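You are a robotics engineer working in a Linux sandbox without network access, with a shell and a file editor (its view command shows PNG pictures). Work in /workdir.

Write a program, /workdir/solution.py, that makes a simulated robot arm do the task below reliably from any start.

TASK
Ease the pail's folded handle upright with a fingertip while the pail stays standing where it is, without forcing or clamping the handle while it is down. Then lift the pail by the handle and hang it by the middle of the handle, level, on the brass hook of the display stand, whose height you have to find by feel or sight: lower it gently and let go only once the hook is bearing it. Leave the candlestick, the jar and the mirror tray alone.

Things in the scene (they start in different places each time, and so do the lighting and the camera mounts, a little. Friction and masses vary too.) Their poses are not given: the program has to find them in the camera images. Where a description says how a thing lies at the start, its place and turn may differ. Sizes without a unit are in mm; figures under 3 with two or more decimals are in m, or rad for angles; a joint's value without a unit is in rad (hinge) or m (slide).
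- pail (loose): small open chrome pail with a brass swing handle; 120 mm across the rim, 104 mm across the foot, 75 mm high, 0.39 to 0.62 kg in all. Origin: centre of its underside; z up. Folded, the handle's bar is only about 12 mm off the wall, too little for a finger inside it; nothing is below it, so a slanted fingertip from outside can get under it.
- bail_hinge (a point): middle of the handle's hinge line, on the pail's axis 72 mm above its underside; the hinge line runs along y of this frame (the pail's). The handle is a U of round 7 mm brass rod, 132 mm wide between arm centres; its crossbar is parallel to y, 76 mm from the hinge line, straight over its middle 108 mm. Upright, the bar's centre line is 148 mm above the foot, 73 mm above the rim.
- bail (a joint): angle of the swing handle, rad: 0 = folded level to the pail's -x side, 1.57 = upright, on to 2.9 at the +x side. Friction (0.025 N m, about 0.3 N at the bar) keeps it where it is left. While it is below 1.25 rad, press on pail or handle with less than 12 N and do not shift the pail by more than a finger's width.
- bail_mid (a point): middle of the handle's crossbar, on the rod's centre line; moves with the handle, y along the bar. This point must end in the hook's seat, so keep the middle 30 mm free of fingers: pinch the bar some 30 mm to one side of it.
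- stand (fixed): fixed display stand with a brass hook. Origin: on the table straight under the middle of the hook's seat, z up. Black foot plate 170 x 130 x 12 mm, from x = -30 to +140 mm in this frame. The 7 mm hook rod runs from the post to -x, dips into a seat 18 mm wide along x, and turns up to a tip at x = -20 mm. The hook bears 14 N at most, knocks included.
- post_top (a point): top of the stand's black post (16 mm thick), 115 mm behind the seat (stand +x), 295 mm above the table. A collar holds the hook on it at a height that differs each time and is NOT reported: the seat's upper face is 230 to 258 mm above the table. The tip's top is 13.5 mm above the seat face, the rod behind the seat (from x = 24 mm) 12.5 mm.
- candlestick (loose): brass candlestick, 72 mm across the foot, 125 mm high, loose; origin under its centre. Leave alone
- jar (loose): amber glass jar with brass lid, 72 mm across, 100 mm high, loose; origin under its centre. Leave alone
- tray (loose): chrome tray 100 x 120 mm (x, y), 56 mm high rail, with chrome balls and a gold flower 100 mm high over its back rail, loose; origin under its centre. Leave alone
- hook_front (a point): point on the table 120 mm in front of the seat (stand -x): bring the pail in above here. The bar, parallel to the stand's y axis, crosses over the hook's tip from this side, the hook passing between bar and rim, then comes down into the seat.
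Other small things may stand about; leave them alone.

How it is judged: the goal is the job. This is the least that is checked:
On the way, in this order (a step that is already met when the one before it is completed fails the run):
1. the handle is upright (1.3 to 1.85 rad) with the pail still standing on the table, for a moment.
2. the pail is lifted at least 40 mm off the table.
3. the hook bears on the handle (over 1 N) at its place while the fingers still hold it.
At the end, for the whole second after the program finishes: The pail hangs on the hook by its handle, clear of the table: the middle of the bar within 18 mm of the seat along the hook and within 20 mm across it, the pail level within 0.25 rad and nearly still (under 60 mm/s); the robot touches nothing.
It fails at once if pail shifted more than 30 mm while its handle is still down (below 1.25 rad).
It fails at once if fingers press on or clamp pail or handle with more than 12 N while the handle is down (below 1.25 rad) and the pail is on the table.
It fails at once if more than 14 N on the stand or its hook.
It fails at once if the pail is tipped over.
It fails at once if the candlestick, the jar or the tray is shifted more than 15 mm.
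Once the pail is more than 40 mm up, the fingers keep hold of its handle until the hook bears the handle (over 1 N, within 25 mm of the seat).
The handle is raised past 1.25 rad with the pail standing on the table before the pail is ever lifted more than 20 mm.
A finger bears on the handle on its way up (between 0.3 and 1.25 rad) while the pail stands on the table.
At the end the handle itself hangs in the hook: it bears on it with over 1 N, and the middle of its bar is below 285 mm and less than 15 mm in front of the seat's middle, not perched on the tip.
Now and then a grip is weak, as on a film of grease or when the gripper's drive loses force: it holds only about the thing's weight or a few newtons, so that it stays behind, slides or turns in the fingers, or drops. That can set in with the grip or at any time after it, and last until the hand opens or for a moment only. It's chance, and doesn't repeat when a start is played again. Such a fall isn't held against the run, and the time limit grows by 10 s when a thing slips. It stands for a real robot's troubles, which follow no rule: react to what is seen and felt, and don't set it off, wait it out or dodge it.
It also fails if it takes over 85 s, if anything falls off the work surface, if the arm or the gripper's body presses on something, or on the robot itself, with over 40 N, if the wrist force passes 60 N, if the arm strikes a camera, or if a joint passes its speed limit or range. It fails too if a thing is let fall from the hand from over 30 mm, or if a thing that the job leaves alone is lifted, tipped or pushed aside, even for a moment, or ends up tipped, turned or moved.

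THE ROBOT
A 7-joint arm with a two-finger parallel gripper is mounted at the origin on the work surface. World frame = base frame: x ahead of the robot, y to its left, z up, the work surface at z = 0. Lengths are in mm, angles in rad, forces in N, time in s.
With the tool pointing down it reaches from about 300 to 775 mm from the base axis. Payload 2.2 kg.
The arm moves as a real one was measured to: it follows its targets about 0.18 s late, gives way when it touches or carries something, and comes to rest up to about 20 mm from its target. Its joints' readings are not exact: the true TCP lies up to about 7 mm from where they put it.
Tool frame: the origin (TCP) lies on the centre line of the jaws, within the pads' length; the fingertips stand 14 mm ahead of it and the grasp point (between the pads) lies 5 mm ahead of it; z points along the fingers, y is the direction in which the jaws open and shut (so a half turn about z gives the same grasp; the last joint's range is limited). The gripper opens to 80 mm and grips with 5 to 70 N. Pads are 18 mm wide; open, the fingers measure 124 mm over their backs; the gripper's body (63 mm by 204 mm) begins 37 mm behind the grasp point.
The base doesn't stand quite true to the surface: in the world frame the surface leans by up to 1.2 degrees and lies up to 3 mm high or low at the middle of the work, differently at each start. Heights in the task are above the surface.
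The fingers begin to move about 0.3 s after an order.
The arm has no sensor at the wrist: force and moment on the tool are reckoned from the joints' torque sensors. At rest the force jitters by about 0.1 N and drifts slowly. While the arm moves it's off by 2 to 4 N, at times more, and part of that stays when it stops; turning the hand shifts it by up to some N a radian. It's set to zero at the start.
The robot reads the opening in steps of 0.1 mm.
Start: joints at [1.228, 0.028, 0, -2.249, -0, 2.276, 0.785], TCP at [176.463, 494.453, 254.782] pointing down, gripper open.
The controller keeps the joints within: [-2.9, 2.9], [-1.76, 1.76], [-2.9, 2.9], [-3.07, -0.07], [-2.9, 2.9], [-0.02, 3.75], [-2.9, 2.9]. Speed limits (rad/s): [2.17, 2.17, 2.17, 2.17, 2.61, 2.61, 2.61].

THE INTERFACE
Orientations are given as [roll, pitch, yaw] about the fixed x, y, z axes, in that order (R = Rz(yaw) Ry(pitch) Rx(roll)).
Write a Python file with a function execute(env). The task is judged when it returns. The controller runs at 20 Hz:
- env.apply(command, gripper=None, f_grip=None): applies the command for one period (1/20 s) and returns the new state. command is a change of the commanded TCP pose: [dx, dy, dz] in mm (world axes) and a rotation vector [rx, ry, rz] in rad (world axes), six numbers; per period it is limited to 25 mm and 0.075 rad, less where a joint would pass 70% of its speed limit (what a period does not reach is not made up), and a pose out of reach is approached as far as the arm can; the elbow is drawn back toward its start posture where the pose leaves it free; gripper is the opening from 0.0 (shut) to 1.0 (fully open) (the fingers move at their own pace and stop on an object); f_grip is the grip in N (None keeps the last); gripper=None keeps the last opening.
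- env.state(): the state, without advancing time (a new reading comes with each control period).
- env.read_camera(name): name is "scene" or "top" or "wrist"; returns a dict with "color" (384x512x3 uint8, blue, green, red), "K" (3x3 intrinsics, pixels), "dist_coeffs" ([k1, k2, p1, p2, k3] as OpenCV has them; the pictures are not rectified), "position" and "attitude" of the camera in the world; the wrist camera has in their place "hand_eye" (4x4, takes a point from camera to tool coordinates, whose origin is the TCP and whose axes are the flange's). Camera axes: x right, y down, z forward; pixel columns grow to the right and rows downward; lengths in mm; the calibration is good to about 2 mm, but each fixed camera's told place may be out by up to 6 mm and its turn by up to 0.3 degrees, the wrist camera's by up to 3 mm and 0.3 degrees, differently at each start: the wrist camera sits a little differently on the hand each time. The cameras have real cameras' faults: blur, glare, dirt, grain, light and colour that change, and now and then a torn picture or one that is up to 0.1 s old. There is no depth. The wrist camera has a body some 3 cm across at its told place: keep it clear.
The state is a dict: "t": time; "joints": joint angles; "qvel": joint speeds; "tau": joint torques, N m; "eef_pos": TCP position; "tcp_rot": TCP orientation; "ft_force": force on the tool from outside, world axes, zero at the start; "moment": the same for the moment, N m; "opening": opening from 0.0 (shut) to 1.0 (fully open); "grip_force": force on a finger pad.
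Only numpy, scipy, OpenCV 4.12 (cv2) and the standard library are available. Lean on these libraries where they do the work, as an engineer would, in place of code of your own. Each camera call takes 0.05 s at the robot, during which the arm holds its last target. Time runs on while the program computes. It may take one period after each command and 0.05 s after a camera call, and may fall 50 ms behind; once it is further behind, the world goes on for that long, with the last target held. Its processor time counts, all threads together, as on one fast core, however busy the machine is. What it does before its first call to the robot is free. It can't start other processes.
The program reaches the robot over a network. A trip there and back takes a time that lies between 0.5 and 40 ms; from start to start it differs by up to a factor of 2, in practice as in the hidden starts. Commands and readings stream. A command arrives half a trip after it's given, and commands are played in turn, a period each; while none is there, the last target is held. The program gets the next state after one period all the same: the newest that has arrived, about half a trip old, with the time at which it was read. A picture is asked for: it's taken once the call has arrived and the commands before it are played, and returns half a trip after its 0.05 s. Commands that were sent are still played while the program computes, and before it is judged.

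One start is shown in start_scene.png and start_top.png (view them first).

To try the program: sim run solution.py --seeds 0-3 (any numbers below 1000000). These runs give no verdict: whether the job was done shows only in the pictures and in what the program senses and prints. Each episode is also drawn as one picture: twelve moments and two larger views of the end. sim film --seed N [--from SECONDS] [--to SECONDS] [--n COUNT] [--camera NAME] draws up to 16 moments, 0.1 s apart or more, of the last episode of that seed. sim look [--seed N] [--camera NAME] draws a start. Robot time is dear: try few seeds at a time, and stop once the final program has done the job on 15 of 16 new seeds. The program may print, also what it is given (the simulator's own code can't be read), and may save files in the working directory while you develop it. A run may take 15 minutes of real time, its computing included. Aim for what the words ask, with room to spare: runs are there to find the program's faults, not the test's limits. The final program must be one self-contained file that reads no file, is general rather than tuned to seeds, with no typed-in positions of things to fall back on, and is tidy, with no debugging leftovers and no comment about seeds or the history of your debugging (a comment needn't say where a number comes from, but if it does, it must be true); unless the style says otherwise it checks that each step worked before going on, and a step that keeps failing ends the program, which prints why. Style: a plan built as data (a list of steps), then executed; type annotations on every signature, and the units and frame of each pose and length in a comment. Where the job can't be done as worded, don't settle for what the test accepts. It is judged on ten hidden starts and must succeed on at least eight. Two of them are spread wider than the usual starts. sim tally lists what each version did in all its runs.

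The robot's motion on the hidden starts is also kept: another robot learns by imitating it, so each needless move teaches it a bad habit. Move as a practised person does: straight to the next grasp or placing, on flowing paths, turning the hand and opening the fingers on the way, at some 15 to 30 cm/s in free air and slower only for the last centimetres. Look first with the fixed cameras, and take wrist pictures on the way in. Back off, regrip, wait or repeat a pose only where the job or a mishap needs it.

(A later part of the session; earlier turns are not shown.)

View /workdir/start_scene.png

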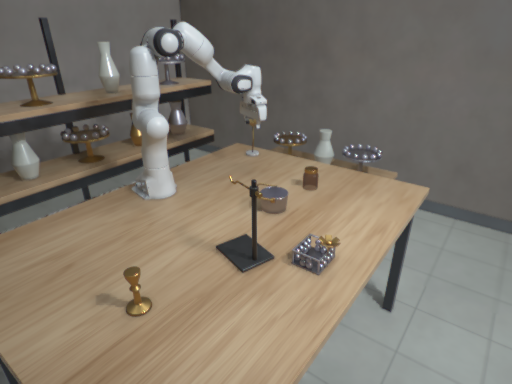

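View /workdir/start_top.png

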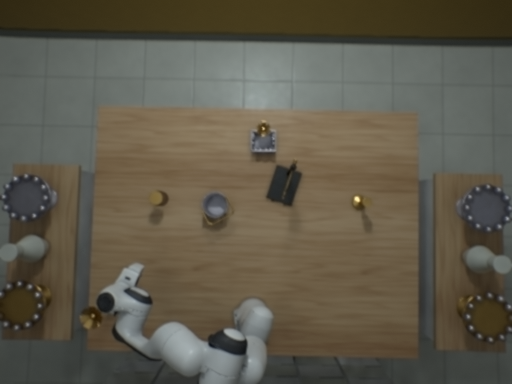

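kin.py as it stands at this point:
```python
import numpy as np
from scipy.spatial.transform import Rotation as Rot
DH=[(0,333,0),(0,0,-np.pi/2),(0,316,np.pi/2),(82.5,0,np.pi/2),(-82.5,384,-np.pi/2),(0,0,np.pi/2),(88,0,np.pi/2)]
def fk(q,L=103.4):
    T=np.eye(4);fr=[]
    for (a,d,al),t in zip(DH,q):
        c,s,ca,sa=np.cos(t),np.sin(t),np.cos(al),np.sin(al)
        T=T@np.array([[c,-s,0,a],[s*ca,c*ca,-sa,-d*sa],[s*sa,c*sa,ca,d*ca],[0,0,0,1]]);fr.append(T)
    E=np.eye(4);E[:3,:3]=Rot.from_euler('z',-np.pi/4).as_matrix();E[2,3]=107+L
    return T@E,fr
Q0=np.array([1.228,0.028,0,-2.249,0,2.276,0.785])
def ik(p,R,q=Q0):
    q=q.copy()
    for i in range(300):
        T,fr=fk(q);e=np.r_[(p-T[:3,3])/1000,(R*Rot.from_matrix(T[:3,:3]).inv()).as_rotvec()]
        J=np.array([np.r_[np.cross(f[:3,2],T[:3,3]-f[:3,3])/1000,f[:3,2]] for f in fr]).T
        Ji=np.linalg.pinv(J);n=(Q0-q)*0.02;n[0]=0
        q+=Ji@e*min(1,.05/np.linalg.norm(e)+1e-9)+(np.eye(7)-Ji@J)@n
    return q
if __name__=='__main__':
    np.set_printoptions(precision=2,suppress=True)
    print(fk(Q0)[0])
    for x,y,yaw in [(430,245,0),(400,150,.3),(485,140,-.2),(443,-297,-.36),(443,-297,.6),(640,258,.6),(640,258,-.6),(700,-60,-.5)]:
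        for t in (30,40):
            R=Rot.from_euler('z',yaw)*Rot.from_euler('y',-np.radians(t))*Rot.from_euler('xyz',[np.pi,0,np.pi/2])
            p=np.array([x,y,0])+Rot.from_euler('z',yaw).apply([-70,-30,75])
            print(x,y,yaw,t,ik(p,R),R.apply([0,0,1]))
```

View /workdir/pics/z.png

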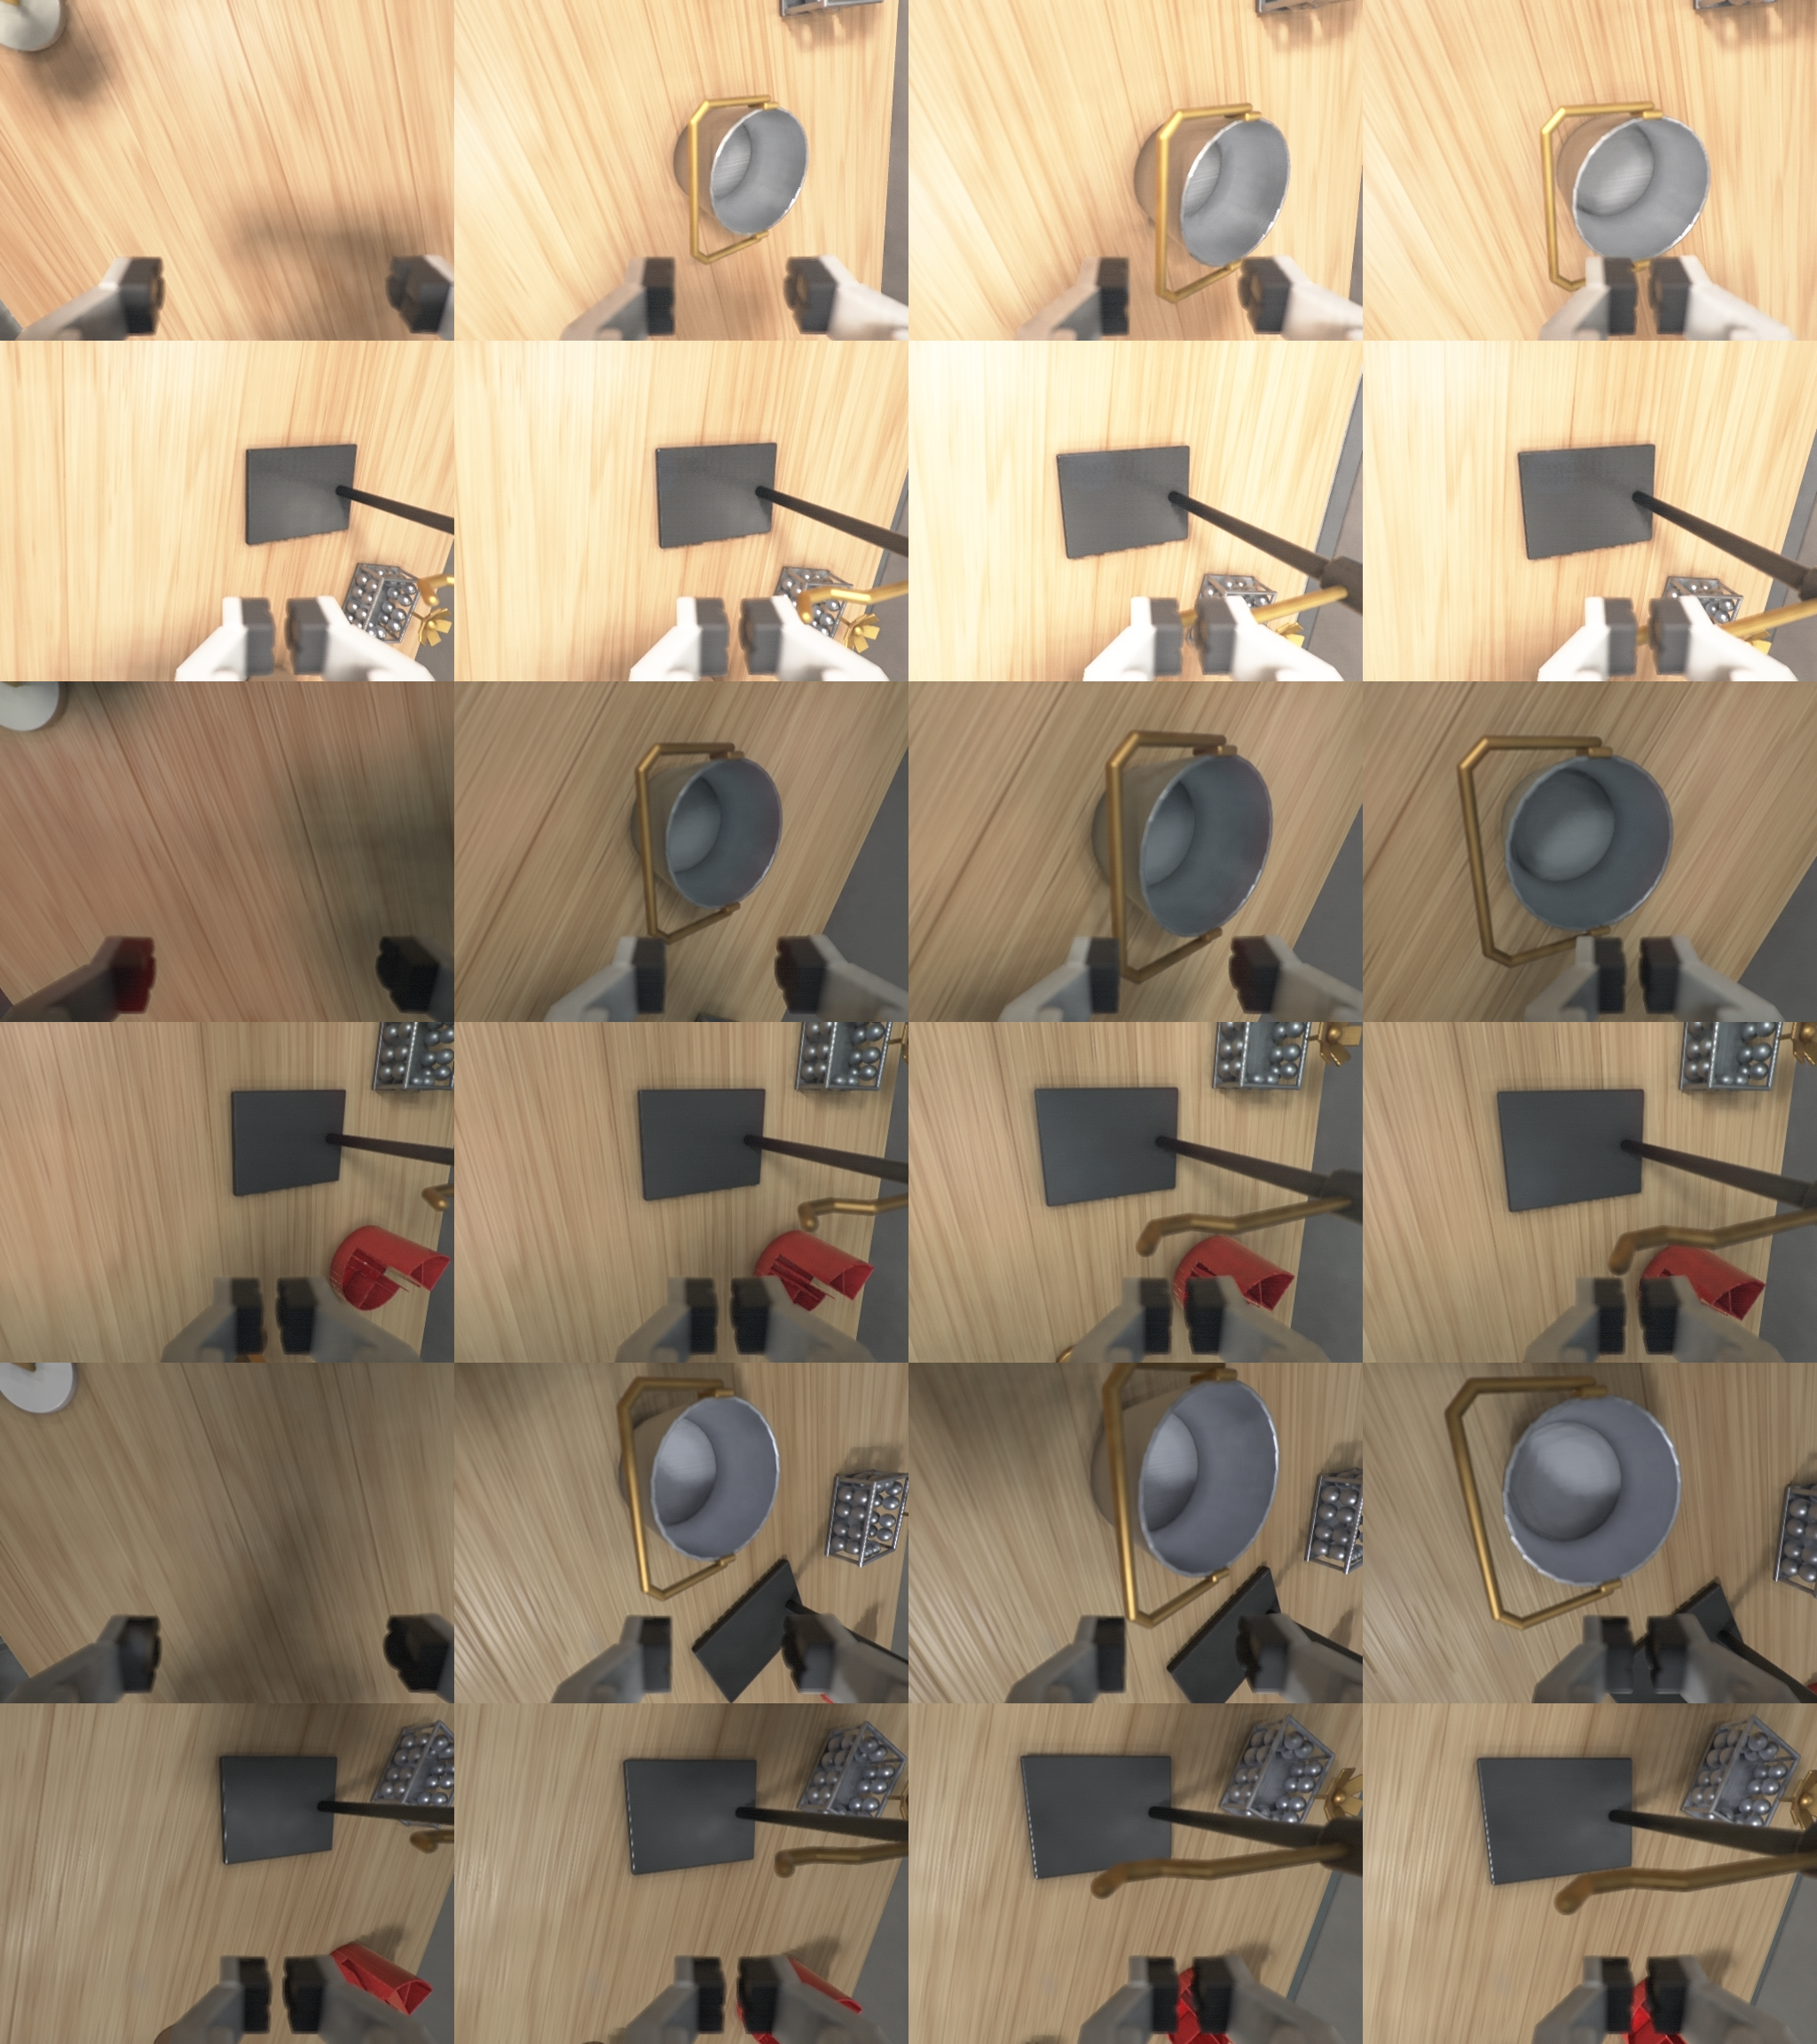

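```bash
cd /workdir; cat > fitik.py <<'E'
from kin import *
import pickle
from scipy.optimize import least_squares
np.set_printoptions(precision=3,suppress=True,linewidth=200)
VM=np.array([2.17]*4+[2.61]*3)*.7*.05
LO=np.array([-2.9,-1.76,-2.9,-3.07,-2.9,-.02,-2.9]);HI=np.array([2.9,1.76,2.9,-.07,2.9,3.75,2.9])
L=98.4
def jac(q):
    T,fr=fk(q,L);F=np.array(fr)
    return T,np.vstack([np.cross(F[:,:3,2],T[:3,3]-F[:,:3,3]).T/1000,F[:,:3,2].T])
def ctl(q,d,lam,w,k,mask,its=3):
    T,J=jac(q);p=T[:3,3]+d[:3];R=Rot.from_rotvec(d[3:]).as_matrix()@T[:3,:3];q1=q.copy();W=np.array([1,1,1,w,w,w])
    for i in range(its):
        if i:T,J=jac(q1)
        E=R@T[:3,:3].T
        e=np.r_[(p-T[:3,3])/1000,.5*np.array([E[2,1]-E[1,2],E[0,2]-E[2,0],E[1,0]-E[0,1]])]*W;J=J*W[:,None]
        q1=q1+J.T@np.linalg.solve(J@J.T+lam**2*np.eye(6),e)
        if i==0:
            n=np.linalg.svd(J)[2][-1];q1+=n*(n@(k*mask*(Q0-q)))
        q1=q1.clip(LO,HI)
    dq=q1-q;return q+dq/max(1,(abs(dq)/VM).max())
if __name__=='__main__':
    D=[pickle.load(open(f'data/e{s}.pkl','rb'))['log'] for s in(0,1,20)]
    s=D[0][0][2];print(fk(s['joints'],103.4)[0][:3,3]-s['eef_pos'])
    s=D[0][100][2];print(fk(s['joints'],103.4)[0][:3,3]-s['eef_pos'])
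    # null-space drift at rest: compare with candidate laws
    for lg in D:
        for i in (88,125,172,238,273,308,350):
            if i+4>=len(lg):continue
            q=lg[i][2]['joints'];dq=(lg[i+3][2]['joints']-lg[i-3][2]['joints'])/6
            n=np.linalg.svd(jac(q)[1])[2][-1];n*=np.sign(n[2])
            print(i,q,'%.4f'%(n@dq),n*(Q0-q),'%.3f'%(n@(Q0-q)))
E
python3 fitik.py
```

```text
[-0.012 -0.032 -4.8  ]
[ 2.395 -0.551 -4.123]
88 [ 0.086  0.065 -0.238 -2.578  0.629  3.183 -1.312] 0.0119 [-0.739  0.001  0.141 -0.015  0.233 -0.03   0.63 ] 0.221
125 [-0.479  0.229  0.332 -2.519  0.611  3.309 -1.342] -0.0142 [-0.007 -0.005 -0.044  0.026 -0.452  0.013 -1.386] -1.854
172 [-0.087  0.217 -0.163 -2.296  0.153  2.864 -0.917] 0.0042 [-0.837  0.005  0.098 -0.001  0.059 -0.012  0.48 ] -0.208
238 [ 0.23  -0.348  0.153 -2.628 -0.029  2.625 -0.511] -0.0022 [-0.593 -0.012 -0.095 -0.001  0.012 -0.002 -0.386] -1.076
273 [ 0.246 -0.172  0.097 -2.452 -0.077  2.625 -0.51 ] -0.0013 [-0.664 -0.002 -0.066 -0.001  0.017 -0.003 -0.209] -0.929
308 [ 0.269 -0.005  0.054 -2.266 -0.089  2.613 -0.51 ] -0.0009 [-0.678 -0.    -0.038 -0.     0.001 -0.    -0.006] -0.722
88 [ 0.102  0.252  0.317 -2.306  1.     3.079 -1.96 ] 0.0031 [-0.687 -0.008 -0.191 -0.004  0.399 -0.098  0.801] 0.212
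125 [-0.133  0.441  0.57  -2.246  0.928  3.224 -2.005] 0.0154 [-0.375 -0.018 -0.124  0.     0.655 -0.095  1.652] 1.696
172 [ 0.342  0.393  0.013 -2.071  0.308  2.836 -1.303] 0.0024 [-0.487  0.001 -0.007  0.005  0.161 -0.034  0.768] 0.409
238 [-0.113 -0.336 -0.154 -2.683  0.083  2.73  -1.057] 0.0008 [-0.75   0.011  0.094  0.003 -0.038  0.007 -0.599] -1.272
273 [-0.124 -0.16  -0.108 -2.504  0.117  2.73  -1.056] 0.0013 [-0.901  0.002  0.074  0.001 -0.028  0.006 -0.323] -1.169
308 [-0.152  0.005 -0.063 -2.316  0.128  2.71  -1.048] 0.0011 [-0.976 -0.     0.044 -0.     0.001 -0.     0.01 ] -0.921
88 [ 0.358 -0.186 -0.101 -2.772 -1.507  2.865  1.099] 0.0031 [-0.612  0.003  0.07  -0.002  0.104 -0.071  0.005] -0.503
125 [ 0.319 -0.033 -0.067 -2.703 -1.822  2.869  1.43 ] 0.0010 [-0.643  0.     0.048  0.001 -0.002 -0.012 -0.008] -0.615
172 [ 0.248 -0.033 -0.051 -2.667 -0.793  2.944  0.387] 0.0025 [-0.688 -0.     0.036 -0.003  0.046 -0.011 -0.017] -0.637
238 [ 0.133 -0.478 -0.634 -2.702  0.018  2.597 -1.56 ] 0.0116 [-0.527  0.083  0.338  0.001 -0.01   0.002 -0.925] -1.039
273 [ 0.066 -0.255 -0.43  -2.549  0.276  2.605 -1.647] 0.0068 [-0.739  0.022  0.279  0.005 -0.091  0.016 -0.576] -1.085
308 [-0.036 -0.095 -0.253 -2.401  0.375  2.605 -1.65 ] 0.0043 [-0.884  0.002  0.177  0.001 -0.046  0.008 -0.208] -0.950
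```

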